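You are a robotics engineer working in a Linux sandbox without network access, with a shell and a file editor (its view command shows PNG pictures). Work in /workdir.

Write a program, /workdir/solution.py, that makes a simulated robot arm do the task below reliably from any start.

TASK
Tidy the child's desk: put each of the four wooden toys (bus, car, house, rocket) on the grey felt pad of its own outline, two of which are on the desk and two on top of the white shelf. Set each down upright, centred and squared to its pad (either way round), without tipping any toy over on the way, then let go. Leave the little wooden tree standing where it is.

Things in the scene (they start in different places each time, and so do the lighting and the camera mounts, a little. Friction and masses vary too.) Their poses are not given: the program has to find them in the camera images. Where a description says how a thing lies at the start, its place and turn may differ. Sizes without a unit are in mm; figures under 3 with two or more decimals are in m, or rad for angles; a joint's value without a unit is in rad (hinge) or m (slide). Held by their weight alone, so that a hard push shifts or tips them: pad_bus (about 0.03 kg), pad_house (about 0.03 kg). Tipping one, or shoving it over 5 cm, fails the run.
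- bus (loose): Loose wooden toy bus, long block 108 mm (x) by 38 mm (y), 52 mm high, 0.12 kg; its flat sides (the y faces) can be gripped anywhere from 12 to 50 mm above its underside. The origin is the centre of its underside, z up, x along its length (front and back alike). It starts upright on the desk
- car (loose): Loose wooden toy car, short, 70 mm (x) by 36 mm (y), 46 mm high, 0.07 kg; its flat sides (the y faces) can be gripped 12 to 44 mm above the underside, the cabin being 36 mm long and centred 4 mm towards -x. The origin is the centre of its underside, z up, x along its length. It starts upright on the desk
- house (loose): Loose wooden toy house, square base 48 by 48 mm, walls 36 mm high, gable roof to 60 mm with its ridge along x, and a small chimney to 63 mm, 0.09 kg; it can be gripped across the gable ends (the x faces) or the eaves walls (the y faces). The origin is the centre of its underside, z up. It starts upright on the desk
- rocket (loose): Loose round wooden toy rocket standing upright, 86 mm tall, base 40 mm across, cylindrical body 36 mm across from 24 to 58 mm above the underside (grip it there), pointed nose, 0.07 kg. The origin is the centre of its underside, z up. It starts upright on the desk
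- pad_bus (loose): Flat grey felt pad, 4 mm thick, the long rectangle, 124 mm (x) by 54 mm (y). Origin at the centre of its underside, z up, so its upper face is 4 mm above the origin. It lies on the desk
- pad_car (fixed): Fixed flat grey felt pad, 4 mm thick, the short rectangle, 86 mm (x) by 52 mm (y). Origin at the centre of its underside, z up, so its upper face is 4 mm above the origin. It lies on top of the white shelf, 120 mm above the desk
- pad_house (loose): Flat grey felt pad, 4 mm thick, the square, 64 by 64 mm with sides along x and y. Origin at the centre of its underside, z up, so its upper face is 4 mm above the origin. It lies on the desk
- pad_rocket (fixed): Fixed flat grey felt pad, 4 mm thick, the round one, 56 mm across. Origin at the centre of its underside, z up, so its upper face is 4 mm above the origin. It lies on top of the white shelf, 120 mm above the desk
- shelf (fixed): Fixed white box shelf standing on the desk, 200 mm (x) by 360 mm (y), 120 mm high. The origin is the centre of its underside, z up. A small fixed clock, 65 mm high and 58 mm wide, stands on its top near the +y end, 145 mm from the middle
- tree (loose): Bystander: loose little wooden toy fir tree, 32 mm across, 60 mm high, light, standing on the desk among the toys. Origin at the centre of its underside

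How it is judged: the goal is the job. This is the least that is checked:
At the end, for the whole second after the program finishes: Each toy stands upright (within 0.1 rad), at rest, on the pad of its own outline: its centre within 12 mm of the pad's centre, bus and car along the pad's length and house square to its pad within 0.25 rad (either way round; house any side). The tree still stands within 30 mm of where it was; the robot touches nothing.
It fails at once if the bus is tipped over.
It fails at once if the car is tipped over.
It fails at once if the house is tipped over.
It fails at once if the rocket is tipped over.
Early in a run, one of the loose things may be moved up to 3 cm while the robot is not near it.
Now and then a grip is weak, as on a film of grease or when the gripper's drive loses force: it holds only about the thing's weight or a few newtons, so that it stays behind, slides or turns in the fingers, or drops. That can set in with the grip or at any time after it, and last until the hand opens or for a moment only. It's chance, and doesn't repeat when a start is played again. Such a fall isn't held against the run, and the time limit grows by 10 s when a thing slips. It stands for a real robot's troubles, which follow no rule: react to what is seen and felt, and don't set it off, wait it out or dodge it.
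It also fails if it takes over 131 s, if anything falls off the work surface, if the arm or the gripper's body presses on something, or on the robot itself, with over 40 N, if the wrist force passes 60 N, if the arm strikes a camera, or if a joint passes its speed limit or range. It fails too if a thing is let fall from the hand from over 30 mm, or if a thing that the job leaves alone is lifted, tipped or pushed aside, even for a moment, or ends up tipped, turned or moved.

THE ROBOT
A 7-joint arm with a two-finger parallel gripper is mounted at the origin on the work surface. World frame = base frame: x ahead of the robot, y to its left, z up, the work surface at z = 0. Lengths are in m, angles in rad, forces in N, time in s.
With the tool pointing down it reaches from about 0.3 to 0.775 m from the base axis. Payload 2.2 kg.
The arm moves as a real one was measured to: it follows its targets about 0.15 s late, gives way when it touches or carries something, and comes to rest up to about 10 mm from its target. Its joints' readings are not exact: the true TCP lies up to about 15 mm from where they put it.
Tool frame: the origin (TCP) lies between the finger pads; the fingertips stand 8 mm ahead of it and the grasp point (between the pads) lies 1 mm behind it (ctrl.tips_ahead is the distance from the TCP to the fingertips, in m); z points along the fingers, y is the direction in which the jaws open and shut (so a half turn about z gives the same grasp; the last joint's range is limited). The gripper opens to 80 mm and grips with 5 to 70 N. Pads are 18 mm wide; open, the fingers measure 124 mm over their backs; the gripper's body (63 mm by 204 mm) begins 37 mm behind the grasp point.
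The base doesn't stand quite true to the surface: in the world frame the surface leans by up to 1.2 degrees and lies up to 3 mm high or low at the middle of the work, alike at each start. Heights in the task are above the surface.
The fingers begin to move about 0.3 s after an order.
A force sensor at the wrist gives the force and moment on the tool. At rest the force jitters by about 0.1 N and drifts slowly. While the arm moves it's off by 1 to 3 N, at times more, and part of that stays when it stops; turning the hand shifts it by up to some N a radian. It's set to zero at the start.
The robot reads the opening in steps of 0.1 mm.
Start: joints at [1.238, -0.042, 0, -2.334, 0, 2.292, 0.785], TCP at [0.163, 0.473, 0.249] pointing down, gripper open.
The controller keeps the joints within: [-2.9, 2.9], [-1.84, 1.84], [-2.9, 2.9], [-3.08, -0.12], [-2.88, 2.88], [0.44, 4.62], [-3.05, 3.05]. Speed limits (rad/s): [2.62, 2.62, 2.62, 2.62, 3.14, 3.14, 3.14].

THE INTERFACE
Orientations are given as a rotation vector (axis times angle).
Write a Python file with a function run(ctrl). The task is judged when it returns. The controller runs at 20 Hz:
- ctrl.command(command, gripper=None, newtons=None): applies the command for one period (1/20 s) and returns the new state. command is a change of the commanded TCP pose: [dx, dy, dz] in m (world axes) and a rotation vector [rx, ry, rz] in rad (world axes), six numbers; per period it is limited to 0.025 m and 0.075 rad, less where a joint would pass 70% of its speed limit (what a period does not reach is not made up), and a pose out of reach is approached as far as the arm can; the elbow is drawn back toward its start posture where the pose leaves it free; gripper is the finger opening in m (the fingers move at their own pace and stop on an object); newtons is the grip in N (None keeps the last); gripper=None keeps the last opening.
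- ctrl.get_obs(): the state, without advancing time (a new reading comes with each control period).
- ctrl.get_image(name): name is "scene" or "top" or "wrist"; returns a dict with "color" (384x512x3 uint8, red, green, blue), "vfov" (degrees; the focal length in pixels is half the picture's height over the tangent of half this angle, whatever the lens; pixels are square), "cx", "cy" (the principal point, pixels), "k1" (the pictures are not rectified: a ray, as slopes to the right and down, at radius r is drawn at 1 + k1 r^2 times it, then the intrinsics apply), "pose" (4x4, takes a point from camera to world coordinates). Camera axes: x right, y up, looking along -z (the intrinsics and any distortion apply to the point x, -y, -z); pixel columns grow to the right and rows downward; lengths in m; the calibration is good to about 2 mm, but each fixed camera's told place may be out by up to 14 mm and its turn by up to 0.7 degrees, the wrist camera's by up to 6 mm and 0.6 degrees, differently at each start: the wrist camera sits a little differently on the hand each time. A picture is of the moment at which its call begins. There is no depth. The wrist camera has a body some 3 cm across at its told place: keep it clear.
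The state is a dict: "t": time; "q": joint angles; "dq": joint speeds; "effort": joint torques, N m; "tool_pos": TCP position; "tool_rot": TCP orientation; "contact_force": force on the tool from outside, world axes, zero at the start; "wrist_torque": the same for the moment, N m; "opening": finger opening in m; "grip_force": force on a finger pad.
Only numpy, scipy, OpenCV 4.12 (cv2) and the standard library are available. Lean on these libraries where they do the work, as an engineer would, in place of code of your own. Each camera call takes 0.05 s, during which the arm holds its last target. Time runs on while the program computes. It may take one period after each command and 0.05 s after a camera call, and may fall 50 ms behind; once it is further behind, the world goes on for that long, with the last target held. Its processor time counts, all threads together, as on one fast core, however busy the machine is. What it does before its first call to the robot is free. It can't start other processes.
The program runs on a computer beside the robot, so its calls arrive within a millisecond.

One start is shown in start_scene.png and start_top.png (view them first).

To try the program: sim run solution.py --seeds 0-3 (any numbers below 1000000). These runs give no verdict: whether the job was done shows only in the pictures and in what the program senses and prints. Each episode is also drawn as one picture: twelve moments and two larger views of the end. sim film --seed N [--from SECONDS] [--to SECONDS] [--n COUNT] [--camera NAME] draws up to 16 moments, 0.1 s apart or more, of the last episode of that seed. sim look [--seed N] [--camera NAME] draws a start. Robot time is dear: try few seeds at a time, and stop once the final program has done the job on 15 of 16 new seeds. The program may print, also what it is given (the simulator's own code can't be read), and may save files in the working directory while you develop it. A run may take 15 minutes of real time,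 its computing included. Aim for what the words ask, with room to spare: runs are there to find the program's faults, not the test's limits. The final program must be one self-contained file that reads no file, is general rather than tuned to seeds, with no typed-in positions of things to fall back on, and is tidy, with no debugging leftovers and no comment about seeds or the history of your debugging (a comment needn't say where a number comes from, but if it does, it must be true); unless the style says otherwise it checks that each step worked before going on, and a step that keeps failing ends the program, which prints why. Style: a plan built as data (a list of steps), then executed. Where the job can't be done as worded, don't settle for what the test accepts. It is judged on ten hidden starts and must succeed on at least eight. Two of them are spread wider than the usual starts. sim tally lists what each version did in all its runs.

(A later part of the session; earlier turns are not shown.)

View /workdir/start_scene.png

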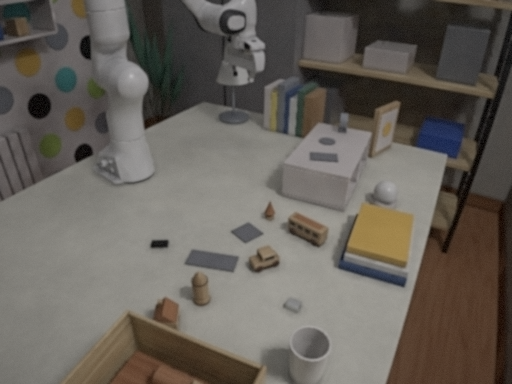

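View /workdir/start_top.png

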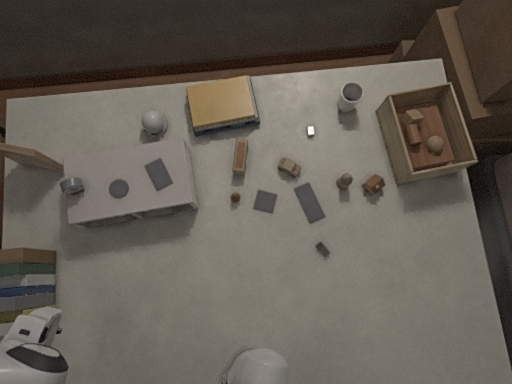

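```bash
cd /workdir; python3 - <<'E'
s=open('/workdir/p1.py').read()
def rep(a,b):
    global s
    assert a in s,a
    s=s.replace(a,b)
a=s.index('    "bus": Shape');b=s.index('    "tree": Shape')
s=s[:a]+'''    "bus": Shape([rounded(108.6, 38, 5.6, 50, 2.7), block((84, 38, 3), (84, 38, 10))], "wood", PI),
    "car": Shape([rounded(70, 36, 5.6, 24, 1.6), block((54, 36, 3), (54, 36, 10)),
                  rounded(33.5, 35, 20, 46, 1.7, at=(-4, 0))], "wood", 2 * PI, PI),
    "house": Shape([block((48, 48, 0), (48, 48, 35.3), (48, 0, 60))], "wood", PI, PI / 2),
    "rocket": Shape([turned((40.8, 0), (40.8, 6), (35.8, 13.5)),
                     turned((35.8, 13.5), (35.8, 60), (18.6, 73.5), (0, 86))], "wood", 0),
'''+s[b:]
rep('''def turned(''','''def rounded(length, width, bottom, top, edge, at=(0, 0)):
    """Corners of a box with its edges taken off, in mm."""
    short, narrow = length - 2 * edge, width - 2 * edge
    sides = [(*section, z) for z in (bottom + edge, top - edge) for section in ((length, narrow), (short, width))]
    return block((short, narrow, bottom), *sides, (short, narrow, top), at=at)


def turned(''')
rep("WOOD_INSET = 0.5 ","WOOD_INSET = 0.3 ")
rep('''def rated(view, shape, quality, pose):
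    """A sighting's merit, its pose: a whole, well-fitting outline seen from above is best."""
    return quality * view.shows(shape, pose) - 0.25 * slant(view, pose[:3, 3]), pose
''','''Sighting = namedtuple("Sighting", "merit pose distance")


def rated(view, shape, quality, pose):
    """A sighting is best if the outline is whole, fits well and is seen from close above."""
    distance = view.pose[2, 3] - pose[2, 3] - shape.low
    merit = quality * view.shows(shape, pose) - 0.25 * slant(view, pose[:3, 3]) + 0.5 * (0.55 - distance)
    return Sighting(merit, pose, distance)
''')
rep("Returns name: (merit, pose).","Returns a sighting for each name.")
rep("for (name, (_, pose)), (_, (_, other)) in itertools.permutations(zip(WOODEN, choice), 2)):","for (name, pose), (_, other) in itertools.permutations(zip(WOODEN, (seen.pose for seen in choice)), 2)):")
rep("The best (merit, pose) for a pad","The best sighting of a pad");rep("view.hide(shape.parts, best[1])","view.hide(shape.parts, best.pose)")
rep("    ORIGIN, CELL, CELLS = np.array([0.2, -0.7, 0.0]), 0.007, (100, 190, 36)","    CELL, CELLS = 0.007, (100, 190, 36)")
rep("        empty = [(from_aside","        self.origin = np.array([0.2, -0.7, 0.0])\n        empty = [(from_aside");s=s.replace("self.ORIGIN","self.origin")
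rep('''def heading(pose):
    return np.arctan2(pose[1, 0], pose[0, 0])
''','''def heading(pose):
    return np.arctan2(pose[1, 0], pose[0, 0])


def bearing(pose):
    return np.arctan2(pose[1, 3], pose[0, 3])


def levelled(pose):
    return frame(pose[:3, 3], (0, 0, heading(pose)))
''')
open('/workdir/p1.py','w').write(s)

s=open('/workdir/p2.py').read()
s=s.replace("frame(pose[:3, 3], (0, 0, heading(pose)))","levelled(pose)").replace("np.arctan2(pose[1, 3], pose[0, 3])","bearing(pose)")
rep('''            for opening, extra in ((MAX_OPENING, 0), (0.068, 1)) if lean else ((width + 0.024, 0), (width + 0.014, 2)):
''','''            for opening, extra in ((MAX_OPENING, 0), (0.068, 1)) if lean else ((width + 0.030, 0), (width + 0.017, 2)):
''')
rep("        cost += 1500 * max(0, ROOM - gap) + 5000 * max(0, 0.004 - gap) + 4000 * max(0, ROOM_AROUND_TOY - own_gap)",
"        cost += np.interp(gap, (-0.1, 0.004, ROOM, 2 * ROOM), (700, 10, 1, 0)) + 4000 * max(0, ROOM_AROUND_TOY - own_gap)")
rep('''    def rebase(self):''','''    def unstick(self):
        """Before rising after a descent: take up the joints' friction, or the tool swings outward."""
        axes = turn(z=bearing(self.goal))[:3, :3]
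        self.state = self.ctrl.command(np.r_[axes @ (-0.010, 0, 0.007), axes @ (0, 0.03, 0)])

    def rebase(self):''')
a=s.index("class Job:")
s=s[:a]+open('/dev/stdin').read() if 0 else s[:a]
open('/workdir/p2.py','w').write(s)
E
cat > p3.py <<'E'
class Job:
    """What is known about the desk, and the steps that tidy it."""

    def __init__(self, ctrl):
        self.arm = Arm(ctrl)
        self.mount = self.clutter = None
        self.poses, self.desk_level = {}, 0.0
        self.seen_from = {}    # for things seen only in the survey, the distance from which they were
        self.drifts = []       # the survey's error per metre of that distance, as close looks show it
        self.grip = self.pick = self.place = None
        self.held = None       # the gripping frame of the toy in the hand, in the tool frame

    # ---- looking

    def wrist_view(self):
        shot, hand = self.arm.picture("wrist")
        view = View(shot)
        view.pose = hand @ self.mount
        view.hide(finger_parts(self.arm.state["opening"]), hand)
        return view

    def view_from(self, x, y, z):
        """A picture straight down from a point well above everything."""
        pose = frame((x, y, z), (0, 0, -PI / 2)) @ inv(self.mount)
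        while overreach(pose):
            pose = shift(*-0.01 * pose[:2, 3]) @ pose
        here = self.arm.goal
        self.arm.follow((at_height(here, max(here[2, 3], min(0.3, pose[2, 3]))), RISE), (pose, FAST))
        self.arm.settle(0.01, 5)
        return self.wrist_view()

    def record(self, name, pose):
        """Note a pose seen from close by, and correct by it the things seen only from afar."""
        lever = self.seen_from.pop(name, 0) - CLOSE_BY
        error = np.r_[pose[:2, 3] - self.poses[name][:2, 3], 0]
        self.poses[name] = levelled(pose)
        if lever > 0.3 and norm(error) < 0.05 * lever:
            before = np.median(self.drifts, axis=0) if self.drifts else 0
            self.drifts.append(error / lever + before)
            change = np.median(self.drifts, axis=0) - before
            self.clutter.origin += change * lever
            for other, distance in self.seen_from.items():
                self.poses[other] = shift(*change * (distance - CLOSE_BY)) @ self.poses[other]

    def look_for(self, view, name):
        """Find a thing again in a close view. Returns how far it was from where it was thought."""
        shape, before = SHAPES[name], self.poses[name]
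        quality, pose = locate(view, shape, before, 0.045, shape.small_turns(), 0.006)
        if quality < 0.75:
            quality, pose = max((quality - 0.001, pose), locate(view, shape, before, 0.045, shape.turns(), 0.006), key=first)
        log("  update", name, round(quality, 2), difference(pose, before) * 1000)
        if quality < GOOD_FIT:
            raise StepFailed(f"the {name} is not where it was seen")
        self.record(name, pose)
        return norm(pose[:2, 3] - before[:2, 3])

    def look_around(self, view, toy):
        """Bring up to date the other wooden things that a view shows."""
        for name in WOODEN:
            shape, before = SHAPES[name], self.poses[name]
            if name != toy and view.shows(shape, before) > 0.7:
                quality, pose = locate(view, shape, before, 0.036, shape.small_turns(), 0.004)
                if quality > 0.8 and view.shows(shape, pose) > 0.7:
                    log("  neighbour", name, round(quality, 2), difference(pose, before) * 1000)
                    self.record(name, pose)

    def refine(self, view, name, height_spread):
        """Correct a thing's pose a little from what shows of it. Returns the change, or None."""
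        shape, before = SHAPES[name], self.poses[name]
        spread = (0.005, 0.005, height_spread, 0.01, 0.01, 0.03 if shape.period else 0)
        quality, pose = fit_shape(view, shape, before, spread, (14, 6, 3))
        log("  refine", name, round(quality, 2), difference(pose, before) * 1000)
        if quality < GOOD_FIT:
            return None
        self.poses[name] = levelled(pose)
        return self.poses[name] @ inv(before)

    # ---- watching the toy in the hand

    def held_parts(self, toy):
        return [apply(turn(z=-self.grip.spin), part) for part in SHAPES[toy].parts]

    def fit_in_hand(self, view, toy, guess, slide=0.003, roll=0.005, pitch=0.015):
        """How well the toy's outline fits in the hand, and its gripping frame there."""
        parts, hand = self.held_parts(toy), view.pose @ inv(self.mount)
        quality, pose = fit(view, "wood", lambda at: outline(view, parts, at), hand @ guess,
                            (slide, 0.001 + roll / 25, slide, roll, pitch, 0.01), (14, 7, 4))
        return quality, inv(hand) @ pose

    def feel_hold(self, toy):
        if self.arm.state["opening"] < WIDTH[toy] - 0.006:
            raise StepFailed(f"the {toy} slid out of the fingers")
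        if self.arm.state["grip_force"] < GRIP_FORCE / 3:
            raise StepFailed(f"the grip on the {toy} went weak")

    def view_past(self, toy):
        """Check that the toy sits in the fingers as it did. Returns the picture, with the toy hidden."""
        self.feel_hold(toy)
        view = self.wrist_view()
        parts, hand = self.held_parts(toy), view.pose @ inv(self.mount)
        quality, held = self.fit_in_hand(view, toy, self.held, slide=0.008, pitch=0.05)
        points, normals = outline(view, parts, hand @ self.held)
        before, now = (view.project(apply(hand @ pose, points)) for pose in (self.held, held))
        shifted = np.percentile(abs(((now - before) * normals).sum(1))[view.lookup(view.visible, before) > 0], 75)
        if quality < .6 or shifted > 1.5: log("  hold", round(quality, 2), round(shifted, 1), difference(held, self.held) * 1000)
        if quality < 0.25 or shifted > 3:
            raise StepFailed(f"the {toy} moved in the fingers")
        view.hide(parts, hand @ self.held)
        return view

    def watcher(self, toy):
        """A check of the hold for every period of a move: always by feel, and often by sight."""
        periods = itertools.count(1)
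        return lambda: self.feel_hold(toy) if next(periods) % 6 else self.view_past(toy)

    # ---- planning and moving

    def moving_points(self, toy):
        """Points on the hand and on the toy in it, if one is named, in the tool frame."""
        if not toy:
            return hand_points(MAX_OPENING)
        corners = apply(self.held, np.vstack(self.held_parts(toy)))
        between = [(corners + np.roll(corners, k, axis=0)) / 2 for k in (0, 2)]
        return np.vstack([hand_points(MAX_OPENING), *between])

    def raised_clear(self, pose, toy=None):
        points, obstacles = self.moving_points(toy), obstacles_for(toy, self.poses, self.clutter)
        while obstacles.clearance(apply(pose, points)) < ROOM_IN_TRANSIT and pose[2, 3] < 0.32:
            pose = shift(z=0.01) @ pose
        return pose

    def travel(self, goal, toy=None):
        """Go up, across and down to a pose, clear of everything, with the toy if one is named."""
        obstacles = obstacles_for(toy, self.poses, self.clutter)
        up, over = crossing(self.arm.goal, goal, self.moving_points(toy), obstacles)
        self.arm.follow((up, RISE), (over, CARRY if toy else FAST), (goal, SINK), watch=toy and self.watcher(toy))

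    def hover_over(self, entry, toy):
        """A pose above a way down from which the toy is seen whole, even if it was nudged."""
        return at_height(entry, max(entry[2, 3] + 0.02, self.poses[toy][2, 3] + 0.125))

    def lookout(self, toy, view):
        """A pose above the pad from which much of the pad shows past the toy in the hand."""
        pad, view, options = "pad_" + toy, copy.copy(view), []
        rim = self.poses[pad] @ np.diag((1.25, 1.25, 1, 1))
        for x, y in lattice((0, -20, -40, -60), (0, -90, 90)):
            pose = self.raised_clear(self.place.base @ shift(x, y, 0.07) @ inv(self.held), toy)
            view.pose = pose @ self.mount
            detour, share = norm(pose[:3, 3] - self.place.pose[:3, 3]), view.shows(SHAPES[pad], rim)
            options.append((4 * detour + 20 * overreach(pose) - min(share, 0.5) - share / 2, pose))
        return min(options, key=first)[1]

    def plan_transfer(self, toy):
        transfer = best_transfer(toy, self.poses, self.clutter, self.arm.goal)
        if not transfer:
            raise StepFailed(f"there is no way to grip the {toy}")
        _, self.grip, self.pick, self.place = transfer
        log("  plan", toy, round(transfer[0], 1), "spin", round(self.grip.spin, 2), to_coordinates(self.grip.hand)[[0, 2, 4]] * 1000,
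            [(round(float(a.cost), 1), a.lean, round(a.opening, 3), round(float(a.gap), 3)) for a in (self.pick, self.place)])

    def plan_placing(self, toy):
        """Choose the way down to the pad for the toy as it is held, keeping the turn if that is fair."""
        frames = sorted(pad_frames(toy, self.poses["pad_" + toy]),
                        key=lambda base: abs(wrap(heading(base) - heading(self.place.base))))
        obstacles = obstacles_for(toy, self.poses, self.clutter)
        same, other = (best_approach(toy, self.grip.spin, inv(self.held), bases, obstacles, self.place.pose, False)
                       for bases in (frames[:1], frames[1:]))
        if not same and not other:
            raise StepFailed(f"there is no way to put the {toy} on its pad")
        self.place = same if same and not (other and other.cost < same.cost - 6) else other
        log("  placing", round(self.place.cost, 1), self.place.lean, round(self.place.opening, 3), round(self.place.gap, 3), self.place is same)
        return self.place is same

    def lower(self, toy):
        """From just above self.place, sink until the toy is felt to stand."""
        arm, target = self.arm, self.place.pose
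        arm.follow((at_height(target, min(arm.goal[2, 3], target[2, 3] + 0.014)), SLOW))
        touched = arm.touch_down(target[2, 3] + 0.002)
        log("  touched", touched, difference(arm.pose, target) * 1000, arm.force)
        self.place = carried_along(self.place, shift(*arm.pose[:3, 3] - target[:3, 3]))
        return touched and arm.pose[2, 3] < target[2, 3] + 0.014

    # ---- steps

    def calibrate(self):
        """Measure where the wrist camera really sits."""
        shot, hand = self.arm.picture("wrist")
        view = View(shot)
        view.pose = inv(hand) @ view.pose
        quality, self.mount = calibrate_mount(view, self.arm.state["opening"])
        if quality < 0.7:
            self.arm.follow((shift(0.03, -0.03, 0.03) @ self.arm.goal, RISE))
            raise StepFailed("the fingertips were not found in the wrist picture")

    def survey(self):
        """Find the shelf, the pads, the toys and the clutter."""
        top, scene = (View(self.arm.picture(camera)[0]) for camera in ("top", "scene"))
        shape = SHAPES["shelf"]
        _, shelf = search(top, shape, shift(0.52), (0.3, 0.6), np.arange(-0.6, 0.61, 0.04), 0.003)
        views = [self.view_from(*apply(shelf, (-0.015, 0, 0.49)))]
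        quality, shelf = locate(views[0], shape, shelf, 0.04, np.linspace(-0.04, 0.04, 5), 0.004)
        found = {"shelf": rated(views[0], shape, quality, shelf)._replace(merit=quality)}
        for name in ("pad_car", "pad_rocket"):
            found[name] = find_pad(views, name, lambda view: apply(shelf, (0, 0, SHELF_HEIGHT)), (0.09, 0.15))
        views.append(self.view_from(*apply(shelf, (-0.01, -0.165, 0.37))))   # the end that the hand works beside
        closer, pose = fit_shape(views[1], shape, shelf, (0.01, 0.01, 0.003, 0.008, 0.008, 0.02), (14, 6, 3))
        log("  shelf", round(quality, 2), round(closer, 2), difference(pose, shelf) * 1000)
        if closer > GOOD_FIT:
            found["shelf"] = rated(views[1], shape, closer, pose)._replace(merit=closer)
        for x, y in DESK_VIEWS:
            views.append(self.view_from(x, y, 0.56))
            if len(views) >= 4:
                found.update(find_on_desk(views[1:], found["shelf"].pose))
                if len(found) == len(SHAPES) and min(found[name].merit for name in ON_DESK) > 0.6:
                    break
        log("  merits", {n: round(float(m[0]), 2) for n, m in found.items()})
        missing = [name for name in SHAPES if name not in found or found[name].merit < 0.45]
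        if missing:
            self.view_from(0.2, 0.45, 0.5)   # out of the top camera's way for the next try
            raise StepFailed("not found: " + ", ".join(missing))
        self.poses = {name: levelled(seen.pose) for name, seen in found.items()}
        self.seen_from = {name: seen.distance for name, seen in found.items()}
        for view in (top, scene):
            register(view, self.poses)
        self.clutter = Clutter(views + [top], scene, self.poses)

    def sight(self, toy):
        """Hover over the toy, find it exactly and choose the grasp."""
        self.arm.opening = MAX_OPENING
        self.plan_transfer(toy)
        for _ in range(4):
            self.travel(self.hover_over(self.pick.entry, toy))
            self.arm.settle(0.004, 5)
            view = self.wrist_view()
            self.look_for(view, toy)
            self.look_around(view, toy)
            self.plan_transfer(toy)
            change = difference(self.hover_over(self.pick.entry, toy), self.arm.goal)
            if norm(change[:2]) < 0.025 and norm(change[3:]) < 0.3:
                return
        raise StepFailed(f"the grasp for the {toy} keeps changing")

    def grasp(self, toy):
        """Go down around the toy, correcting by sight, and close the jaws."""
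        arm = self.arm
        arm.opening = self.pick.opening
        arm.follow((at_height(self.pick.entry, arm.goal[2, 3]), RISE), (self.pick.entry, SINK))
        for _ in range(2):
            arm.settle(0.003, 6)
            change = self.refine(self.wrist_view(), toy, 0.005)
            if change is None:
                raise StepFailed(f"the {toy} is not seen below the fingers")
            self.pick = carried_along(self.pick, change)
            if norm(difference(self.pick.entry, arm.pose)[:2]) < 0.004:
                break
            arm.follow((self.pick.entry, SLOW))
        if self.pick.base[2, 3] < SHELF_HEIGHT / 2:
            self.desk_level = self.pick.base[2, 3]
        arm.follow((self.pick.pose, SLOW))
        arm.settle()
        log("  at grasp", difference(self.pick.pose, arm.pose) * 1000)
        arm.set_jaws(0.0, GRIP_FORCE)
        if abs(arm.state["opening"] - WIDTH[toy]) > (0.012 if self.pick.lean else 0.004):
            raise StepFailed(f"the jaws closed to {arm.state['opening'] * 1000:.0f} mm on the {toy}")
        view, guess = self.wrist_view(), inv(arm.pose) @ self.pick.base
        g0 = guess
        if self.pick.lean:   # the toy may have tilted with the jaws, or be wedged upright between them
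            tilt = difference(inv(self.grip.hand), guess)
            _, guess = max((self.fit_in_hand(view, toy, moved(guess, share * tilt), 0.005, roll=0.1)
                            for share in (0, 0.5, 1)), key=first)
        quality, held = self.fit_in_hand(view, toy, self.fit_in_hand(view, toy, guess)[1])
        log("  gripped", round(quality, 2), difference(held, g0) * 1000, round(arm.state["opening"], 4), round(arm.state["grip_force"], 1), arm.force)
        if quality < 0.4:
            raise StepFailed(f"the {toy} is not seen between the fingers")
        self.held = held

    def lift(self, toy):
        """Raise the toy a little and see that it came along."""
        self.feel_hold(toy)
        self.arm.unstick()
        self.arm.follow((shift(z=0.016) @ self.arm.goal, SLOW), watch=lambda: self.feel_hold(toy))
        self.arm.settle(0.004, 3)
        self.view_past(toy)

    def carry(self, toy):
        """Bring the toy to where its pad can be seen, and find the pad exactly."""
        view = self.view_past(toy)
        self.plan_placing(toy)
        for _ in range(3):
            self.travel(self.lookout(toy, view), toy)
            self.arm.settle(0.004, 4)
            view = self.view_past(toy)
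            self.look_around(view, toy)
            surprise = self.look_for(view, "pad_" + toy)
            if self.plan_placing(toy) and surprise < 0.018:
                return
        raise StepFailed(f"the place for the {toy} keeps changing")

    def set_down(self, toy):
        """Lower the toy onto its pad, with a last look on the way, until it is felt to stand."""
        arm, pad = self.arm, "pad_" + toy
        arm.follow((at_height(self.place.pose, arm.goal[2, 3]), RISE), (shift(z=0.028) @ self.place.pose, SINK),
                   watch=self.watcher(toy))
        change = self.refine(self.view_past(toy), pad, 0.002)
        if change is not None:
            self.place = carried_along(self.place, change)
        if not self.lower(toy):
            raise StepFailed(f"the {toy} was not felt to touch down where it should")

    def release(self, toy):
        """Open the jaws and back away."""
        arm, place = self.arm, self.place
        self.poses[toy] = place.base @ turn(z=-self.grip.spin)
        arm.set_jaws(place.opening, speed=0.025 if place.lean else np.inf)
        if arm.state["opening"] < WIDTH[toy] + 0.008:
            raise StepFailed("the jaws did not open")
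        self.held = None
        arm.unstick()
        arm.follow((place.entry, SLOW), (self.hover_over(place.entry, toy), RISE))

    def check(self, toy):
        """See that the toy stands centred and square on its pad."""
        arm, pad = self.arm, "pad_" + toy
        arm.opening = MAX_OPENING
        hands = [base @ shift(0.005, 0, 0.135) @ DOWN for base in pad_frames(toy, self.poses[pad])]
        self.travel(self.raised_clear(min(hands, key=lambda hand: abs(wrist_turn(hand) - 0.9 * wrist_turn(arm.goal)))))
        arm.settle(0.005, 4)
        view = self.wrist_view()
        self.look_for(view, toy)
        view.hide(SHAPES[toy].parts, self.poses[toy], 1)
        if self.refine(view, pad, 0.001) is None:
            self.look_for(view, pad)
        offset, period = norm(self.poses[toy][:2, 3] - self.poses[pad][:2, 3]), SHAPES[pad].period
        skew = abs(wrap(heading(self.poses[toy]) - heading(self.poses[pad]), period)) if period else 0
        print(f"{arm.state['t']:.0f} s: the {toy} stands {offset * 1000:.1f} mm and {skew:.2f} rad off its pad's middle")
        if offset > 0.007 or skew > 0.13:
            raise StepFailed(f"the {toy} is not squarely on its pad")

    # ---- recovering

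    def recover(self, toy):
        """After a failed step: put the toy down if it is still held, or else find it again."""
        arm = self.arm
        if self.held is not None and self.find_in_hand(toy):
            self.put_aside(toy)
        elif self.held is not None or arm.opening < WIDTH[toy] or arm.pose[2, 3] < self.poses[toy][2, 3] + 0.1:
            lost, self.held = self.held is not None, None
            arm.set_jaws(self.pick.opening)
            arm.unstick()
            arm.follow((arm.goal @ shift(z=-0.04), SLOW))
            self.find_again(toy, arm.pose[:2, 3] if lost else self.poses[toy][:2, 3])
        elif not self.stands_nearby(toy):
            self.find_again(toy, self.poses[toy][:2, 3])
        on_pad = norm(self.poses[toy][:3, 3] - self.poses["pad_" + toy][:3, 3]) < 0.01
        return [Step("check", toy)] if on_pad else transfer(toy)

    def stands_nearby(self, toy):
        return locate(self.wrist_view(), SHAPES[toy], self.poses[toy], 0.006, height_spread=0.004)[0] > 0.7

    def find_in_hand(self, toy):
        """Fit the toy anew between the fingers, however it has slid or turned there. False if it is gone."""
        if self.arm.state["opening"] < WIDTH[toy] - 0.003:
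            self.arm.set_jaws(0.0)
        if self.arm.state["opening"] < 0.012:
            return False
        view, best = self.wrist_view(), (0.3, self.held)
        for angle, slide in itertools.product((0, -0.25, 0.25, -0.55, 0.55), (0, 0.01, 0.02)):
            guess = shift(z=slide) @ turn(y=angle) @ self.held
            best = max(best, self.fit_in_hand(view, toy, guess, 0.006, pitch=0.06), key=first)
            if best[0] > 0.8:
                break
        log("  found in hand", round(best[0], 2), difference(best[1], self.held) * 1000)
        self.held = best[1]
        return True

    def put_aside(self, toy):
        """Stand the toy in the hand on the nearest free place, so as to take a fresh grip."""
        arm = self.arm
        if norm((arm.pose @ self.held)[:3, 3] - self.pick.base[:3, 3]) < 0.012:   # it has hardly left the desk
            back = carried_along(self.pick, shift(z=-0.002))
            self.place = back._replace(pose=at_height(arm.goal, arm.pose[2, 3] - 0.002), opening=self.pick.opening)
            if (arm.pose @ self.held)[2, 3] > self.pick.base[2, 3] + 0.004:
                arm.touch_down(self.pick.pose[2, 3], 0.003)
        else:
            self.place = self.free_place(toy)
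            if arm.goal[2, 3] > self.place.pose[2, 3] + 0.03:
                arm.follow((at_height(self.place.pose, arm.goal[2, 3]), CARRY), (shift(z=0.03) @ self.place.pose, RISE))
            self.lower(toy)
        self.release(toy)

    def free_place(self, toy):
        """A way down to the nearest place where the toy in the hand can stand."""
        base, obstacles = self.arm.goal @ self.held, obstacles_for(toy, self.poses, self.clutter)
        corners = np.vstack(self.held_parts(toy))
        footprint = np.vstack([corners * (share, 1, 0) for share in (1, 0.5, 0)])
        pads = Obstacles([apply(self.poses["pad_" + name], SHAPES["pad_" + name].corners) for name in TOYS])
        options = [(norm(known[:2, 3] - base[:2, 3]) + 0.1 * abs(wrap(heading(known) - heading(base))) - bonus, known, LEANS)
                   for known, bonus in ((self.pick.base, 0.01), (self.place.base, 0.05)) if known[2, 3] < base[2, 3] + 0.015]
        for offset in lattice(range(-120, 121, 30), range(-120, 121, 30)):
            x, y = base[:2, 3] + offset
            z = self.desk_level + SHELF_HEIGHT * over_shelf(self.poses["shelf"], (x, y, 0), -0.05)
            spot = frame((x, y, z), (0, 0, heading(base)))
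            points = apply(spot, footprint)
            if (z < base[2, 3] and 0.36 < np.hypot(x, y) < 0.72 and pads.clearance(points + (0, 0, 0.002)) > 0.012
                    and obstacles.clearance(points + (0, 0, 0.025)) > 0.018):
                options.append((norm(offset), spot, (0.0,)))
        for _, spot, leans in sorted(options, key=first):
            place = best_approach(toy, self.grip.spin, inv(self.held), [spot], obstacles, self.arm.goal, False, leans)
            if place and (leans is LEANS or place.gap > ROOM) and self.clear_way(toy, place.pose, obstacles):
                return place
        raise StepFailed(f"there is nowhere to put the {toy} down")

    def clear_way(self, toy, pose, obstacles):
        ends = (to_coordinates(end) for end in (self.arm.goal, at_height(pose, self.arm.goal[2, 3])))
        return all(obstacles.clearance(apply(to_pose(way), self.moving_points(toy))) > 0 for way in np.linspace(*ends, 8)[1:-1])

    def find_again(self, toy, near):
        """Look for a toy that was lost near a place, on the desk and on the shelf."""
        shape, shelf = SHAPES[toy], self.poses["shelf"]
        self.arm.opening = MAX_OPENING
        for x, y in (near, *DESK_VIEWS[:2], shelf[:2, 3]):
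            view, sightings = self.view_from(x, y, 0.5), [(0, None)]
            for name in WOODEN:
                quality, pose = locate(view, SHAPES[name], self.poses[name], 0.015)
                if name != toy and quality > 0.7:
                    view.hide(SHAPES[name].parts, pose, 2)
            for (middle, half_width), z in itertools.product(wooden_spots(view), (0, SHELF_HEIGHT)):
                start = view.on_level(view.project(middle), z + 0.03)
                if over_shelf(shelf, start) == bool(z):
                    start = shift(*start[:2], z + self.desk_level)
                    sightings.append(rated(view, shape, *locate(view, shape, start, half_width, shape.turns())))
            merit, pose, *_ = max(sightings, key=first)
            log("  again", merit, pose is not None and pose[:3, 3] * 1000)
            if merit > 0.6:
                self.poses[toy] = levelled(pose)
                return
        raise StepFailed(f"the {toy} is not seen standing anywhere")


# ---------------------------------------------------------------- the plan

Step = namedtuple("Step", "action toy", defaults=[None])
ATTEMPTS = 5


def transfer(toy):
    return [Step(action, toy) for action in ("sight", "grasp", "lift", "carry", "set_down", "release", "check")]


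def execute(job, plan):
    """Carry out the steps in turn. When one of a toy's steps fails, the toy is recovered and begun again."""
    failures = Counter()
    while plan:
        step, *plan = plan
        log(*step)
        try:
            plan = (getattr(job, step.action)(*filter(None, [step.toy])) or []) + plan
        except StepFailed as reason:
            print(f"{job.arm.state['t']:.0f} s: {step.action} failed: {reason}")
            failures[step.toy] += 1
            if failures[step.toy] >= ATTEMPTS:
                print(f"Stopping after {ATTEMPTS} failures: {reason}")
                return False
            if step.toy:
                plan = [Step("recover", step.toy), *itertools.dropwhile(lambda later: later.toy == step.toy, plan)]
            else:
                plan = [step, *plan]
    return True


def run(ctrl):
    job = Job(ctrl)
    if execute(job, [Step("calibrate"), Step("survey")]):
        order = best_order(job.poses, job.clutter, job.arm.goal)
        if execute(job, [step for toy in order for step in transfer(toy)]):
            print("All four toys stand on their pads.")
E
python3 - <<'E'
s=open('/workdir/p2.py').read()
a=s.index("FAST, CARRY")
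s=s[:a]+'''FAST, CARRY, RISE, SINK, SLOW = 0.38, 0.28, 0.2, 0.13, 0.06   # m/s
GRIP_FORCE = 35.0
GOOD_FIT = 0.55     # share of an outline that has to lie on edges
CLOSE_BY = 0.2      # the wrist camera's distance from a thing when it hovers over it
ON_DESK = WOODEN + ("pad_bus", "pad_house")
# Camera places that sweep the arm's working range; the first two are enough as a rule.
DESK_VIEWS = ((0.53, -0.03), (0.53, -0.33), (0.63, -0.18), (0.42, -0.45), (0.40, 0.12))


'''
s=s.replace("def touch_down(self, expected, beyond=0.012):","def touch_down(self, expected, beyond=0.014):")
open('/workdir/p2.py','w').write(s)
s=open('/workdir/p1.py').read()
s=s.replace('''    raise StepFailed("fewer than five wooden things were seen")
''','''    return {}
''').replace("Returns a sighting for each name.","Returns a sighting for each name, or none at all.")
s=s.replace('''def register(''','''def find_on_desk(views, shelf):
    """Sightings of the wooden things and of the two pads on the desk."""
    views = [copy.copy(view) for view in views]
    for view in views:
        view.hide([SHELF_BOX], shelf, 0)
    found = identify_wooden(views)
    for name in ("pad_bus", "pad_house"):
        found[name] = find_pad(views, name, lambda view: view.pose[:2, 3], (0.25, 0.28))
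    return found


def register(''').replace("self.visible &= 1 - self.silhouette(parts, pose, grow)","self.visible = self.visible & (1 - self.silhouette(parts, pose, grow))")
s=s.replace('''if self.period else [0.0]
''','''if self.period else [0.0]

    def small_turns(self):
        return [-0.15, 0.0, 0.15] if self.period else [0.0]
''').replace("np.arange(0, self.period, 0.008","np.arange(0, self.period, 0.008").replace("if shape.period else 1e-6","if shape.period else 0")
open('/workdir/p1.py','w').write(s)
E
sed -i 's/cat p1.py p2.py devtail/cat p1.py p2.py p3.py devtail/; s/cut -c5-/sed "s,^ *,,"/' go.sh; ./go.sh 30 10 27
```

```text
seed 30: ran (97.0 s, 3.15 s of it while the program computed)
peaks (forces smoothed over 0.04 s; joint_speed as a share of its limit): {'wrist_N': 4.27, 'joint_speed': 0.65}
printed:
0.0 calibrate None
0.1 survey None
3.5   shelf 0.91 0.76 [-5.8 -1.8 -1.6  0.3 -2.   5.4]
8.4   merits {'shelf': 0.76, 'pad_car': 0.84, 'pad_rocket': 0.99, 'bus': 0.73, 'house': 0.91, 'car': 0.78, 'rocket': 0.96, 'tree': 0.97, 'pad_bus': 0.7, 'pad_house': 0.96}
8.9   plan bus 7.2 spin 0 [24. 31.  0.] [(3.1, 0.0, 0.068, 0.009), (0.5, 0.0, 0.068, 0.046)]
11.0   update bus 0.91 [ -1.4   6.1   6.6   0.4   0.2 -18.3]
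11.1   plan bus 8.0 spin 0 [ 24.  31. 250.] [(0.6, 0.0, 0.068, 0.014), (0.9, 0.0, 0.068, 0.016)]
12.5   refine bus 0.74 [ 1.3  1.  -0.1  2.3  1.9 -8. ]
14.1   at grasp [ 0.4 -0.2 -0.4 -5.2 -7.3 -4.5]
14.9   gripped 0.83 [-0.1  0.   4.5  3.9  4.9 -0.3] 0.0379 34.8 [-0.1  0.5  0.4]
15.8   placing 0.0 0.0 0.068 0.02 True
16.6   hold 0.75 1.8 [ 1.3  0.2 -0.7  0.3 27.3  2.9]
17.9   hold 0.57 1.1 [ -1.6  -0.1   0.1  -0.1 -33.5   7.5]
19.1   hold 0.82 3.8 [ -2.6  -0.7   3.4   0.5 -30.4   7.9]
19 s: carry failed: the bus moved in the fingers
19.1 recover bus
19.2   found in hand 0.81 [ -2.4  -0.4   3.7  -1.3 -23.9   2.3]
22.6   touched True [ 0.3 -0.4 -8.6  0.1 -0.4 -0.4] [-0.2  0.6  3.6]
24.6   plan bus 1.0 spin 0 [ 0. 31.  0.] [(0.9, 0.0, 0.068, 0.011), (0.1, 0.0, 0.068, 0.034)]
25.6   update bus 0.97 [ 4.2  0.5  6.7 -0.9 -3.3  0.1]
25.6   plan bus 0.6 spin 0 [ 0. 31.  0.] [(0.5, 0.0, 0.068, 0.015), (0.1, 0.0, 0.068, 0.034)]
26.9   refine bus 0.81 [  0.2   0.5   1.4   1.5 -12.7   2. ]
28.4   at grasp [ 0.3 -0.3 -0.5 -0.1  3.1  0.2]
29.2   gripped 0.85 [ -0.4  -0.5  -2.5  -2.5 -17.1   4.7] 0.0378 35.0 [0.3 0.  0.1]
30.2   placing 0.0 0.0 0.068 0.031 True
31.4   hold 0.96 3.8 [-0.3  0.4  2.2 -1.9 13.4  3.7]
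31 s: carry failed: the bus moved in the fingers
31.4 recover bus
31.4   found in hand 0.89 [-0.2  0.5  2.6 -1.5 23.2  0.1]
33.8   touched True [ 1.1 -0.4  4.  -1.8 -4.  -0.5] [-0.7  0.3  3.3]
36.6   update bus 0.84 [ 2.5 -1.2  1.3  0.9 -5.   6. ]
36.6   refine pad_bus 0.9 [-6.3 -2.7  0.7  1.8 -6.2 26. ]
37 s: the bus stands 9.9 mm and 0.02 rad off its pad's middle
37 s: check failed: the bus is not squarely on its pad
36.6 recover bus
36.6   plan bus 0.0 spin 0 [ 0. 31.  0.] [(0.0, 0.0, 0.068, 0.038), (0.0, 0.0, 0.068, 0.033)]
37.4   update bus 0.83 [ 0.2  0.   0.1  1.1 -8.9  1.5]
37.5   plan bus 0.0 spin 0 [ 0. 31.  0.] [(0.0, 0.0, 0.068, 0.038), (0.0, 0.0, 0.068, 0.033)]
38.6   refine bus 0.93 [ -1.1   0.7  -2.3   0.5 -11.6  -5.1]
39.2   refine bus 0.93 [ -0.1   0.2  -0.1   3.  -11.8   0.2]
40.8   at grasp [-0.2  0.4 -1.3 -2.6  3.3 -3.2]
41.5   gripped 0.74 [-0.4  0.4 -0.9  2.1 12.7  1.1] 0.0378 35.0 [0.4 0.2 0. ]
42.5   placing 0.0 0.0 0.068 0.032 True
43.2   hold 0.89 2.2 [ -0.9   0.3  -0.7  -3.1 -18.4  -2.4]
43.5   hold 0.85 1.8 [ -0.8   0.1  -0.8  -0.4 -22.2  -2.5]
43.5   update pad_bus 1.0 [  2.9   1.2   2.1   0.   -0.1 -10.4]
43.5   placing 0.0 0.0 0.068 0.034 True
43.8   hold 0.81 1.9 [ -0.8   0.2  -0.6  -1.3 -18.1  -3.1]
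44.1   hold 0.81 1.9 [ -0.8   0.2  -0.5  -2.4 -15.7  -2.1]
44.4   hold 0.93 1.7 [ -0.7   0.   -0.6   0.1 -17.5  -0.1]
44.4   refine pad_bus 0.81 [ 0.   0.4  0.9 -0.1 -0.8  1.2]
46.3   touched True [ 1.  -0.1  0.4 -0.3 -4.1  0.7] [-0.2  0.4  3.1]
49.1   update bus 0.86 [ 1.8 -1.1  0.7  1.9 -5.9  4.7]
49.1   refine pad_bus 1.0 [ 0.2 -0.9 -0.2 -0.4 -0.1 -2.9]
49 s: the bus stands 2.7 mm and 0.01 rad off its pad's middle
49.1   plan car 2.3 spin 0 [ 0. 38.  0.] [(0.5, 0.0, 0.066, 0.021), (0.2, 0.0, 0.066, 0.018)]
50.9   update car 0.92 [ 3.  -0.4  5.4 -0.1 -2.2 -1.3]
50.9   plan car 1.7 spin 0 [ 0. 38.  0.] [(0.0, 0.0, 0.066, 0.022), (0.2, 0.0, 0.066, 0.018)]
52.1   refine car 0.96 [-0.2  1.2  0.4  4.2 -0.4  6.3]
53.5   at grasp [ 0.3 -0.7 -1.8 -2.4  4.1  2.1]
54.2   gripped 0.92 [-0.2 -0.  -1.4  0.2 11.3 -2.2] 0.0358 35.0 [0.4 0.  0.4]
55.2   placing 0.2 0.0 0.066 0.018 True
58.6   update pad_car 0.93 [ -5.6  -5.2  -6.7  13.2 -17.2  -3.6]
58.6   placing 0.9 0.0 0.066 0.011 True
60.1   refine pad_car 1.0 [-0.1  0.7  3.4  0.6 -3.2  4. ]
62.0   touched True [-0.  -1.   1.4 -0.1 -5.5  1.3] [-0.2 -0.7  3.6]
64.7   update car 0.69 [ 5.1 -1.   2.1  1.  -3.3 -0.2]
64.7   refine pad_car 0.95 [ 1.5 -0.6 -0.9 -1.8 -6.3 -4.3]
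65 s: the car stands 3.8 mm and 0.00 rad off its pad's middle
64.7   plan rocket 0.1 spin 5.89 [ 0. 54.  0.] [(0.1, 0.0, 0.066, 0.019), (0.0, 0.0, 0.066, 0.046)]
66.6   update rocket 0.93 [-6.3 -2.4  8.8  3.4  0.8  0. ]
66.6   neighbour tree 0.96 [ -4.7  -2.1   6.5  -0.8 -10.1  -0. ]
66.6   plan rocket 0.2 spin 5.5 [ 0. 54.  0.] [(0.2, 0.0, 0.066, 0.041), (0.0, 0.0, 0.066, 0.049)]
67.6   update rocket 0.91 [-0.  -0.2  0.1  3.7 -1.9  0. ]
67.6   neighbour tree 0.96 [ -0.4  -0.4  -0.9  -2.5 -10.3   0. ]
67.6   plan rocket 0.0 spin 5.5 [ 0. 54.  0.] [(0.0, 0.0, 0.066, 0.041), (0.0, 0.0, 0.066, 0.049)]
68.6   refine rocket 0.89 [ 0.1  0.6 -0.  -0.1 -7.   0. ]
70.5   at grasp [-1.2  0.1 -0.7 -0.4 -0.7 -7.3]
71.3   gripped 0.95 [-1.8 -0.9  1.1  6.4 -4.4  3. ] 0.0349 35.0 [0.4 0.2 0.8]
72.3   placing 0.0 0.0 0.066 0.049 True
74.8   update pad_rocket 0.98 [-2.  -5.2 -2.7  0.3 -2.1 -0. ]
74.8   placing 0.0 0.0 0.066 0.056 True
76.0   refine pad_rocket 0.9 [-2.2  0.5  0.1 -0.7 -6.5  0. ]
77.9   touched True [ 0.6 -0.2  0.6 -0.  -2.1  5.7] [-0.2  0.2  3. ]
80.8   update rocket 0.89 [ 2.9 -1.9  2.3  5.7 -0.2 -0. ]
80.8   refine pad_rocket 0.82 [ 1.5 -1.  -0.8  2.1 -1.1  0. ]
81 s: the rocket stands 2.2 mm and 0.00 rad off its pad's middle
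80.8   plan house 1.3 spin -1.57 [ 0. 32.  0.] [(1.1, 0.0, 0.078, 0.038), (0.2, 0.0, 0.078, 0.025)]
82.7   update house 0.95 [-7.4 -3.1  4.7 -1.3  0.6 15.8]
82.7   plan house 0.2 spin -1.57 [ 0. 32.  0.] [(0.0, 0.0, 0.078, 0.034), (0.2, 0.0, 0.078, 0.026)]
83.6   refine house 0.92 [ 0.3  0.8  0.8  0.2  2.1 -5.4]
85.4   at grasp [0.1 0.4 0.5 3.6 1.  0.8]
86.2   gripped 1.0 [ 0.7  0.6 -0.5 -0.8 -1.   3.1] 0.0478 35.0 [0.3 0.5 0. ]
87.2   placing 0.0 0.0 0.078 0.026 True
89.6   neighbour tree 1.0 [ 1.6  2.3  0.7  5.9 -3.1 -0. ]
89.6   update pad_house 0.96 [-2.2  0.5  4.9 -0.1  0.8  5.6]
89.6   placing 0.0 0.0 0.078 0.026 True
90.7   refine pad_house 1.0 [-0.2 -1.5 -0.4  2.   1.9  5.9]
92.6   touched True [ 0.9  0.3 -0.   0.7 -2.6 -5.7] [-0.3  0.5  3.7]
95.6   update house 0.93 [ 1.5  0.6  1.7  5.7 -0.4 -0.3]
95.6   refine pad_house 0.77 [ 1.   0.3 -0.3 -0.8  0.4 -2. ]
96 s: the house stands 1.5 mm and 0.00 rad off its pad's middle
All four toys stand on their pads.
END 95.5833
seed 30 drawn, picture: /workdir/pics/film_14_30.png
1 run
seed 10: ran (87.08 s, 3.98 s of it while the program computed)
peaks (forces smoothed over 0.04 s; joint_speed as a share of its limit): {'wrist_N': 5.74, 'joint_speed': 0.6}
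printed:
0.0 calibrate None
0.1 survey None
3.6   shelf 0.96 1.0 [-4.4 -0.1 -0.9  6.9 -1.4  3.3]
8.7   merits {'shelf': 1.0, 'pad_car': 1.03, 'pad_rocket': 1.0, 'bus': 0.77, 'house': 0.99, 'car': 0.8, 'rocket': 0.94, 'tree': 0.97, 'pad_bus': 0.92, 'pad_house': 0.92}
9.3   plan bus 36.0 spin 0 [ 24.  42. 450.] [(24.3, 0.33, 0.08, 0.005), (1.2, 0.0, 0.068, 0.013)]
11.6   update bus 0.8 [-3.  -6.7  5.3 -0.8  1.5 -6.4]
11.8   plan bus 32.8 spin 0 [ 24.  42. 450.] [(21.1, 0.39, 0.08, 0.011), (1.2, 0.0, 0.068, 0.013)]
12.9   refine bus 0.73 [-3.6  0.3 -2.7  6.3  9.1  2.1]
14.6   at grasp [ 1.6 -0.4 -1.5 -6.4  3.6  3.9]
15.5   gripped 0.76 [ 1.1  4.2 -2.4 15.4  6.8 44.3] 0.0404 33.1 [-0.1  0.3  0.3]
16.4   placing 0.1 0.0 0.068 0.04 True
17.5   hold 0.7 3.2 [ -2.    0.6   4.2   7.9 -26.2  13.3]
17 s: carry failed: the bus moved in the fingers
17.5 recover bus
17.6   found in hand 0.75 [ -2.8   0.6   5.   13.4 -44.4  19.5]
21.1   touched True [-0.   0.1 -5.7  2.8 -0.4  1.6] [ 0.  -0.   2.7]
23.1   plan bus 10.3 spin 0 [ 24.  31. 450.] [(0.4, 0.0, 0.068, 0.017), (0.9, 0.0, 0.068, 0.013)]
24.3   update bus 0.89 [ 2.7 -1.5  7.6 -1.3 -4.7 49.9]
24.3   neighbour tree 0.99 [-3.3 -0.1  8.1 -3.7 -6.2  0. ]
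24.5   plan bus 10.4 spin 0 [ 24.  31. 450.] [(0.5, 0.0, 0.068, 0.016), (0.9, 0.0, 0.068, 0.014)]
25.7   refine bus 0.79 [ 0.3  1.5 -1.4 -3.1 18.4 -0.5]
26.9   at grasp [  0.4   0.8  -0.4   1.1   0.7 -10.6]
27.7   gripped 0.71 [-0.9  0.6  6.7  5.9 -4.5 12. ] 0.0379 34.8 [ 0.  -0.   0.5]
28.6   placing 0.6 0.0 0.068 0.014 True
31.2   update pad_bus 0.99 [-5.2 -2.1 -5.8 -8.1 13.5  4.8]
31.2   placing 0.4 0.0 0.068 0.016 True
32.7   refine pad_bus 0.98 [ 0.6 -2.4  4.5  0.4 -4.3 -4.5]
34.9   touched True [-0.2  0.3 -4.9  3.5 -2.6 -2.9] [-0.9 -0.3  4.2]
38.1   update bus 0.76 [ 3.6  0.9  7.4 -1.6 -6.8 -9.3]
38.1   refine pad_bus 0.94 [ 4.1  2.3 -0.4 -0.4  1.9  1.2]
38 s: the bus stands 1.3 mm and 0.01 rad off its pad's middle
38.1   plan house 1.0 spin -1.57 [ 0. 32.  0.] [(0.5, 0.0, 0.078, 0.078), (0.5, 0.0, 0.078, 0.034)]
39.9   update house 0.92 [ 5.3  4.4  4.4 -7.4  3.2 -6.4]
39.9   plan house 0.5 spin -1.57 [ 0. 32.  0.] [(0.0, 0.0, 0.078, 0.08), (0.5, 0.0, 0.078, 0.034)]
40.9   refine house 0.86 [  0.8   0.9   0.6 -12.3   5.   13.8]
42.7   at grasp [-0.1 -0.1 -0.1  0.1  2.   4.8]
43.5   gripped 1.0 [  0.3   0.7  -1.1  -5.8 -13.1   2.1] 0.0478 34.9 [-0.  -0.   0.4]
44.4   placing 0.0 0.0 0.078 0.033 True
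46.2   update pad_house 1.0 [-4.8  0.7  0.9  1.5 -1.2  5.8]
46.2   placing 0.0 0.0 0.078 0.035 True
47.5   refine pad_house 1.0 [ 0.8 -0.1  0.5  0.6  0.   3.3]
49.3   touched True [ 0.7 -0.   1.3 -0.3 -0.5 -4. ] [-0.8  0.1  3.9]
52.3   update house 0.87 [-0.2 -1.2  1.7 -6.2  4.4 -0.8]
52.3   refine pad_house 0.97 [ 0.6 -0.2  0.2  1.6  0.  -3. ]
52 s: the house stands 1.0 mm and 0.00 rad off its pad's middle
52.3   plan car 1.1 spin 3.14 [ 0. 27.  0.] [(0.9, 0.0, 0.066, 0.013), (0.3, 0.0, 0.066, 0.022)]
53.4   update car 0.88 [  6.8   0.9   6.5  -0.1   6.3 -10.6]
53.4   plan car 0.4 spin 3.14 [ 0. 27.  0.] [(0.1, 0.0, 0.066, 0.019), (0.3, 0.0, 0.066, 0.022)]
54.5   refine car 0.83 [ 0.2  1.2  0.4 -5.6  3.1 -7.9]
56.2   at grasp [ 0.8 -0.6  0.6  0.1  2.   2.9]
57.0   gripped 0.9 [  1.1   0.4  -1.3   3.5 -22.   -9.8] 0.0358 34.9 [-0.  -0.3  0.3]
57.9   placing 0.0 0.0 0.066 0.02 True
61.5   update pad_car 0.98 [ -0.8  -6.7  -3.4  21.6 -18.1   2.9]
61.5   placing 0.4 0.0 0.066 0.016 True
63.0   refine pad_car 0.93 [-1.5  4.   1.3  0.5 -0.   5.9]
64.6   touched True [1.9 1.4 4.3 2.8 0.6 2.2] [-1.3 -0.9  5.4]
67.5   update car 0.9 [  0.4  -1.6   2.6   0.6   3.7 -12.8]
67.5   refine pad_car 0.99 [ 1.5 -2.  -0.9  0.6 -4.4 -4.3]
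67 s: the car stands 1.9 mm and 0.01 rad off its pad's middle
67.6   plan rocket 0.2 spin 1.57 [ 0. 54.  0.] [(0.1, 0.0, 0.066, 0.092), (0.1, 0.0, 0.066, 0.02)]
70.0   update rocket 0.97 [ 4.5  0.9  6.7 -8.5  8.8  0. ]
70.0   plan rocket 0.1 spin 1.57 [ 0. 54.  0.] [(0.0, 0.0, 0.066, 0.099), (0.1, 0.0, 0.066, 0.02)]
70.8   refine rocket 0.99 [ 0.4 -0.  -0.2 -4.2  8.6  0. ]
72.7   at grasp [-0.   0.3  0.2  2.1  0.   1.1]
73.6   gripped 1.0 [ 0.3  0.2 -0.1  3.8 -7.1  2.5] 0.0351 35.0 [-0.3 -0.3  1. ]
74.5   placing 0.0 0.0 0.066 0.02 True
79.8   update pad_rocket 0.97 [-0.3 -4.2 -3.3 -0.2 -2.  -0. ]
79.8   placing 0.0 0.0 0.066 0.021 True
81.0   refine pad_rocket 0.86 [-1.4  1.8 -0.2 -0.6 -1.  -0. ]
82.7   touched True [  1.    1.1   1.7  -1.2  -0.3 -10.4] [-0.3 -1.1  2.5]
85.7   update rocket 0.96 [ 1.1 -1.1  0.5  2.5 -7.8  0. ]
85.7   refine pad_rocket 1.0 [ 1.1 -1.1  0.1 -0.1 -1.   0. ]
86 s: the rocket stands 1.5 mm and 0.00 rad off its pad's middle
All four toys stand on their pads.
END 85.65
seed 10 drawn, picture: /workdir/pics/film_15_10.png
1 run
seed 27: ran (98.82 s, 3.07 s of it while the program computed)
peaks (forces smoothed over 0.04 s; joint_speed as a share of its limit): {'wrist_N': 9.13, 'joint_speed': 0.7}
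printed:
0.0 calibrate None
0.1 survey None
3.9   shelf 0.95 0.98 [-4.8  2.9 -3.1  0.8 -0.5  5.4]
8.3   merits {'shelf': 0.98, 'pad_car': 1.02, 'pad_rocket': 1.0, 'bus': 0.91, 'house': 0.92, 'car': 0.83, 'rocket': 0.93, 'tree': 0.95, 'pad_bus': 0.92, 'pad_house': 0.82}
8.8   plan bus 2.1 spin 3.14 [ 0. 31.  0.] [(1.6, 0.0, 0.068, 0.011), (0.5, 0.0, 0.068, 0.023)]
10.8   update bus 1.0 [-7.6  8.9  7.3 -7.5 -0.5  3.6]
10.8   neighbour tree 1.0 [-0.5 -1.1  5.5 -7.2 -1.6  0. ]
10.8   plan bus 1.3 spin 3.14 [ 0. 31.  0.] [(0.8, 0.0, 0.068, 0.012), (0.5, 0.0, 0.068, 0.023)]
12.1   refine bus 1.0 [ 0.7  1.4  0.7 -7.  -4.5  0.6]
13.7   at grasp [-0.   0.2 -0.1 -0.5  1.7 -9.4]
14.5   gripped 1.0 [-1.  -0.6 -0.8 -0.5 -3.   2.7] 0.0378 35.0 [-0.8  0.1  0.1]
15 s: lift failed: the grip on the bus went weak
14.6 recover bus
14.6   found in hand 0.96 [-0.1  0.   0.   0.7  0.8 -6.4]
16.8   plan bus 1.3 spin 3.14 [ 0. 31.  0.] [(0.8, 0.0, 0.068, 0.012), (0.5, 0.0, 0.068, 0.023)]
17.5   update bus 0.99 [-0.  -2.1  1.7 -4.3 -2.3  8.3]
17.5   neighbour tree 1.0 [ 1.  -0.4  0.2 -8.2 -6.7  0. ]
17.6   plan bus 1.3 spin 3.14 [ 0. 31.  0.] [(0.8, 0.0, 0.068, 0.012), (0.5, 0.0, 0.068, 0.023)]
18.8   refine bus 1.0 [-0.2  1.6  0.2 -7.  -4.1 -1.3]
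19.6   refine bus 1.0 [ 0.1  0.1  0.1 -8.3 -5.7 -0.1]
21.2   at grasp [ 0.1  0.  -0.4  1.7  3.7 -0.9]
22.0   gripped 1.0 [-1.3 -0.2 -0.9  0.8 -3.4 -5.9] 0.0378 35.0 [-1.  -0.1  0.1]
22.9   placing 0.0 0.0 0.068 0.021 True
25.3   update pad_bus 0.95 [ 6.1  2.2  2.2 -0.1 -1.8 16.3]
25.3   placing 0.3 0.0 0.068 0.017 True
26.4   refine pad_bus 1.0 [-0.7  0.5  2.5  0.7 -2.5 -1.6]
28.2   touched True [-0.4 -0.1 -0.2 -2.6 -2.2  0.1] [-1.3 -0.   2.1]
31.1   update bus 0.99 [ 2.6 -1.8  0.7 -0.9 -3.2 -2.5]
31.1   refine pad_bus 0.99 [ 1.6 -2.3 -1.   0.6 -0.1  3.5]
31 s: the bus stands 0.7 mm and 0.01 rad off its pad's middle
31.3   plan house 12.6 spin 0 [   0.   32. -450.] [(6.0, 0.0, 0.078, 0.007), (0.2, 0.0, 0.078, 0.051)]
32.7   update house 0.88 [ 2.7 -2.8  3.8 -1.3  0.8 10.2]
32.8   plan house 8.7 spin 0 [   0.   32. -450.] [(2.1, 0.0, 0.078, 0.009), (0.2, 0.0, 0.078, 0.051)]
34.0   refine house 0.86 [-0.7  1.3  1.2  1.2 -1.3  1.6]
35.9   at grasp [-2.  -0.4  0.7  3.2  1.4  0.5]
36.7   gripped 0.86 [ 0.7  1.5 -0.3  3.6 -8.4 -6. ] 0.0478 35.0 [-0.2  0.3  0.5]
37.7   placing 1.8 0.0 0.078 0.05 True
40.7   update pad_house 0.99 [  9.1   4.4  -2.7 -16.  -11.6  14.3]
40.7   placing 1.8 0.0 0.078 0.044 True
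42.3   refine pad_house 1.0 [ 1.8 -2.7  6.1  0.1 -4.6  3.3]
44.0   touched True [ 1.4 -0.1 -0.2 -1.7 -1.1 -2.2] [-2.2  0.8  7.8]
47.4   update house 0.84 [ 4.8 -0.4  1.9 -0.4 -3.3 -4.5]
47.4   refine pad_house 1.0 [ 3.7 -1.1  0.2 -2.1 -3.   2.3]
47 s: the house stands 2.6 mm and 0.01 rad off its pad's middle
47.4   plan car 1.0 spin 3.14 [ 0. 27.  0.] [(0.6, 0.0, 0.066, 0.035), (0.4, 0.0, 0.066, 0.028)]
48.8   update car 0.93 [ 9.7  1.7  5.9  1.5 -0.4 25.3]
48.8   plan car 0.4 spin 3.14 [ 0. 27.  0.] [(0.0, 0.0, 0.066, 0.033), (0.4, 0.0, 0.066, 0.028)]
50.1   refine car 0.85 [ 0.2 -0.2 -0.5  5.9 -2.5  1.8]
51.6   at grasp [-0.6 -0.5 -1.  -1.1  4.6  9.2]
52.4   gripped 0.73 [ 0.4  0.2 -0.6 -1.5  4.   3.6] 0.0358 35.0 [-0.   0.   0.3]
53.4   placing 0.0 0.0 0.066 0.027 True
54.1   hold 0.91 2.1 [-0.2  0.4  2.4 -0.9 38.9  2.6]
54.8   hold 0.86 1.6 [ 0.1  0.4  0.4  0.5 22.4  3.9]
56 s: carry failed: the grip on the car went weak
55.9 recover car
55.9   found in hand 0.91 [-0.8  0.3  2.9 -0.6  6.4  0.2]
58.2   touched True [  0.2  -0.3   7.4  -4.2  -3.7 -14.8] [-0.8 -0.3  3.7]
60.4   plan car 0.3 spin 3.14 [ 0. 27.  0.] [(0.0, 0.0, 0.066, 0.024), (0.3, 0.0, 0.066, 0.028)]
61.2   update car 0.87 [  0.9  -0.6  -3.7   1.    1.  -11.4]
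61.2   neighbour bus 0.86 [  5.7  -1.4   0.4   0.4   1.3 -17.7]
61.2   plan car 0.3 spin 3.14 [ 0. 27.  0.] [(0.0, 0.0, 0.066, 0.02), (0.3, 0.0, 0.066, 0.028)]
62.3   refine car 0.87 [-0.4  0.8 -0.6  4.4 -0.6 -3.2]
64.0   at grasp [ 0.8  0.6 -0.9 -3.5  4.3  3.1]
64.8   gripped 0.91 [  0.8  -1.5  -1.2  -7.9 -13.4  12.5] 0.0358 35.0 [-0.4  0.5  0.2]
65.7   hold 0.82 1.8 [ -1.2   0.4   0.1   1.8 -64.1  -3. ]
65.7   hold 0.9 1.6 [ -1.    0.4   0.3   3.7 -42.6  -6.1]
65.7   placing 0.0 0.0 0.066 0.026 True
66.4   hold 0.95 1.6 [ -1.    0.4   0.8  -2.7 -20.4   1.1]
66.8   hold 0.88 2.4 [-0.7  0.6  2.2 -0.6 18.  -4.9]
67.3   hold 0.91 2.4 [-0.9  0.6  1.8 -0.9  3.8 -7.5]
67.3   update pad_car 0.99 [ -0.2  -6.1  -5.   27.4 -25.5   4.8]
67.3   placing 0.0 0.0 0.066 0.021 True
67.6   hold 0.91 2.3 [-0.9  0.6  1.7 -1.1  2.3 -6.7]
68.0   hold 0.95 2.4 [-0.8  0.6  2.1 -0.8 11.1 -6.6]
68.3   hold 0.95 1.7 [ -0.8   0.4   1.4  -3.2 -10.1  -0.6]
68.7   hold 0.91 2.0 [-0.2  0.5  2.7 -1.2 32.1 -3. ]
68.8   hold 0.91 1.9 [-0.2  0.5  2.5 -1.3 28.  -1.8]
68.8   refine pad_car 0.98 [-0.5  2.7  1.   0.3  1.   2.8]
70.6   touched True [ 1.2  0.4  2.3 -0.3  1.   5.6] [-1.5  0.6  2.7]
73.5   update car 0.9 [ 0.6 -0.6  0.2  1.4  1.1 14.6]
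73.5   refine pad_car 0.93 [ 0.3 -1.2 -0.4 -3.8 -3.5 -2.3]
73 s: the car stands 1.8 mm and 0.02 rad off its pad's middle
73.5   plan rocket 0.2 spin 1.96 [ 0. 54.  0.] [(0.1, 0.0, 0.066, 0.04), (0.1, 0.0, 0.066, 0.019)]
75.6   update rocket 0.97 [ 7.2 -2.   6.4 -5.5  0.7  0. ]
75.6   plan rocket 0.1 spin 1.96 [ 0. 54.  0.] [(0.0, 0.0, 0.066, 0.04), (0.1, 0.0, 0.066, 0.019)]
76.5   refine rocket 0.96 [-0.  -0.1  0.1 -3.6  1.5  0. ]
78.3   at grasp [-0.4  0.3 -1.3  1.1  0.2  0.7]
79.2   gripped 0.91 [ 0.7 -0.1 -0.5  3.6 -7.6 -0.2] 0.035 35.0 [-0.5  0.7  1.1]
80 s: lift failed: the grip on the rocket went weak
79.8 recover rocket
79.9   found in hand 0.86 [ 0.2  0.2  2.1 -0.9 15.9  0.3]
82.0   plan rocket 0.1 spin 1.96 [ 0. 54.  0.] [(0.0, 0.0, 0.066, 0.039), (0.1, 0.0, 0.066, 0.019)]
82.8   update rocket 0.97 [ 0.9 -0.7  1.6 -5.5  1.4 -0. ]
82.8   plan rocket 0.1 spin 1.96 [ 0. 54.  0.] [(0.0, 0.0, 0.066, 0.039), (0.1, 0.0, 0.066, 0.019)]
83.8   refine rocket 0.95 [-0.2  0.4  0.5 -5.7  0.3  0. ]
85.1   at grasp [ 0.   0.  -1.9  2.1  1.6 -0.5]
86.0   gripped 0.87 [ 0.7  0.2 -0.1  5.6 -7.9 -0.3] 0.0349 35.0 [ 0.2  0.5 -0.4]
86.9   placing 0.0 0.0 0.066 0.02 True
87.7   hold 0.86 1.6 [-0.4  0.2  0.3 -1.9 18.5  1.2]
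88.0   hold 0.88 1.5 [-0.4  0.2  0.3 -2.6 17.8  1.2]
88.7   hold 0.9 2.1 [-0.4  0.3  0.6 -2.1 28.2  1.2]
89.1   hold 0.9 1.7 [-0.5  0.3  0.9 -1.9 29.8  1.1]
89.4   hold 0.9 1.6 [-0.5  0.3  0.7 -1.6 25.4  0.8]
91.4   update pad_rocket 0.93 [ 0.8 -3.3 -3.2 -0.2 -0.8 -0. ]
91.4   placing 0.0 0.0 0.066 0.021 True
92.6   refine pad_rocket 0.96 [ 0.   1.2  1.3 -1.4  4.6  0. ]
94.4   touched True [ 0.1  0.2  0.3  0.3 -0.4 -4.9] [-1.   0.5  2. ]
97.3   update rocket 0.96 [ 1.4 -0.6 -0.1  7.2 -5.   0. ]
97.3   refine pad_rocket 0.8 [-0.1 -0.1  0.2  0.8  2.3  0. ]
97 s: the rocket stands 1.6 mm and 0.00 rad off its pad's middle
All four toys stand on their pads.
END 97.3417
seed 27 drawn, picture: /workdir/pics/film_16_27.png
1 run
```

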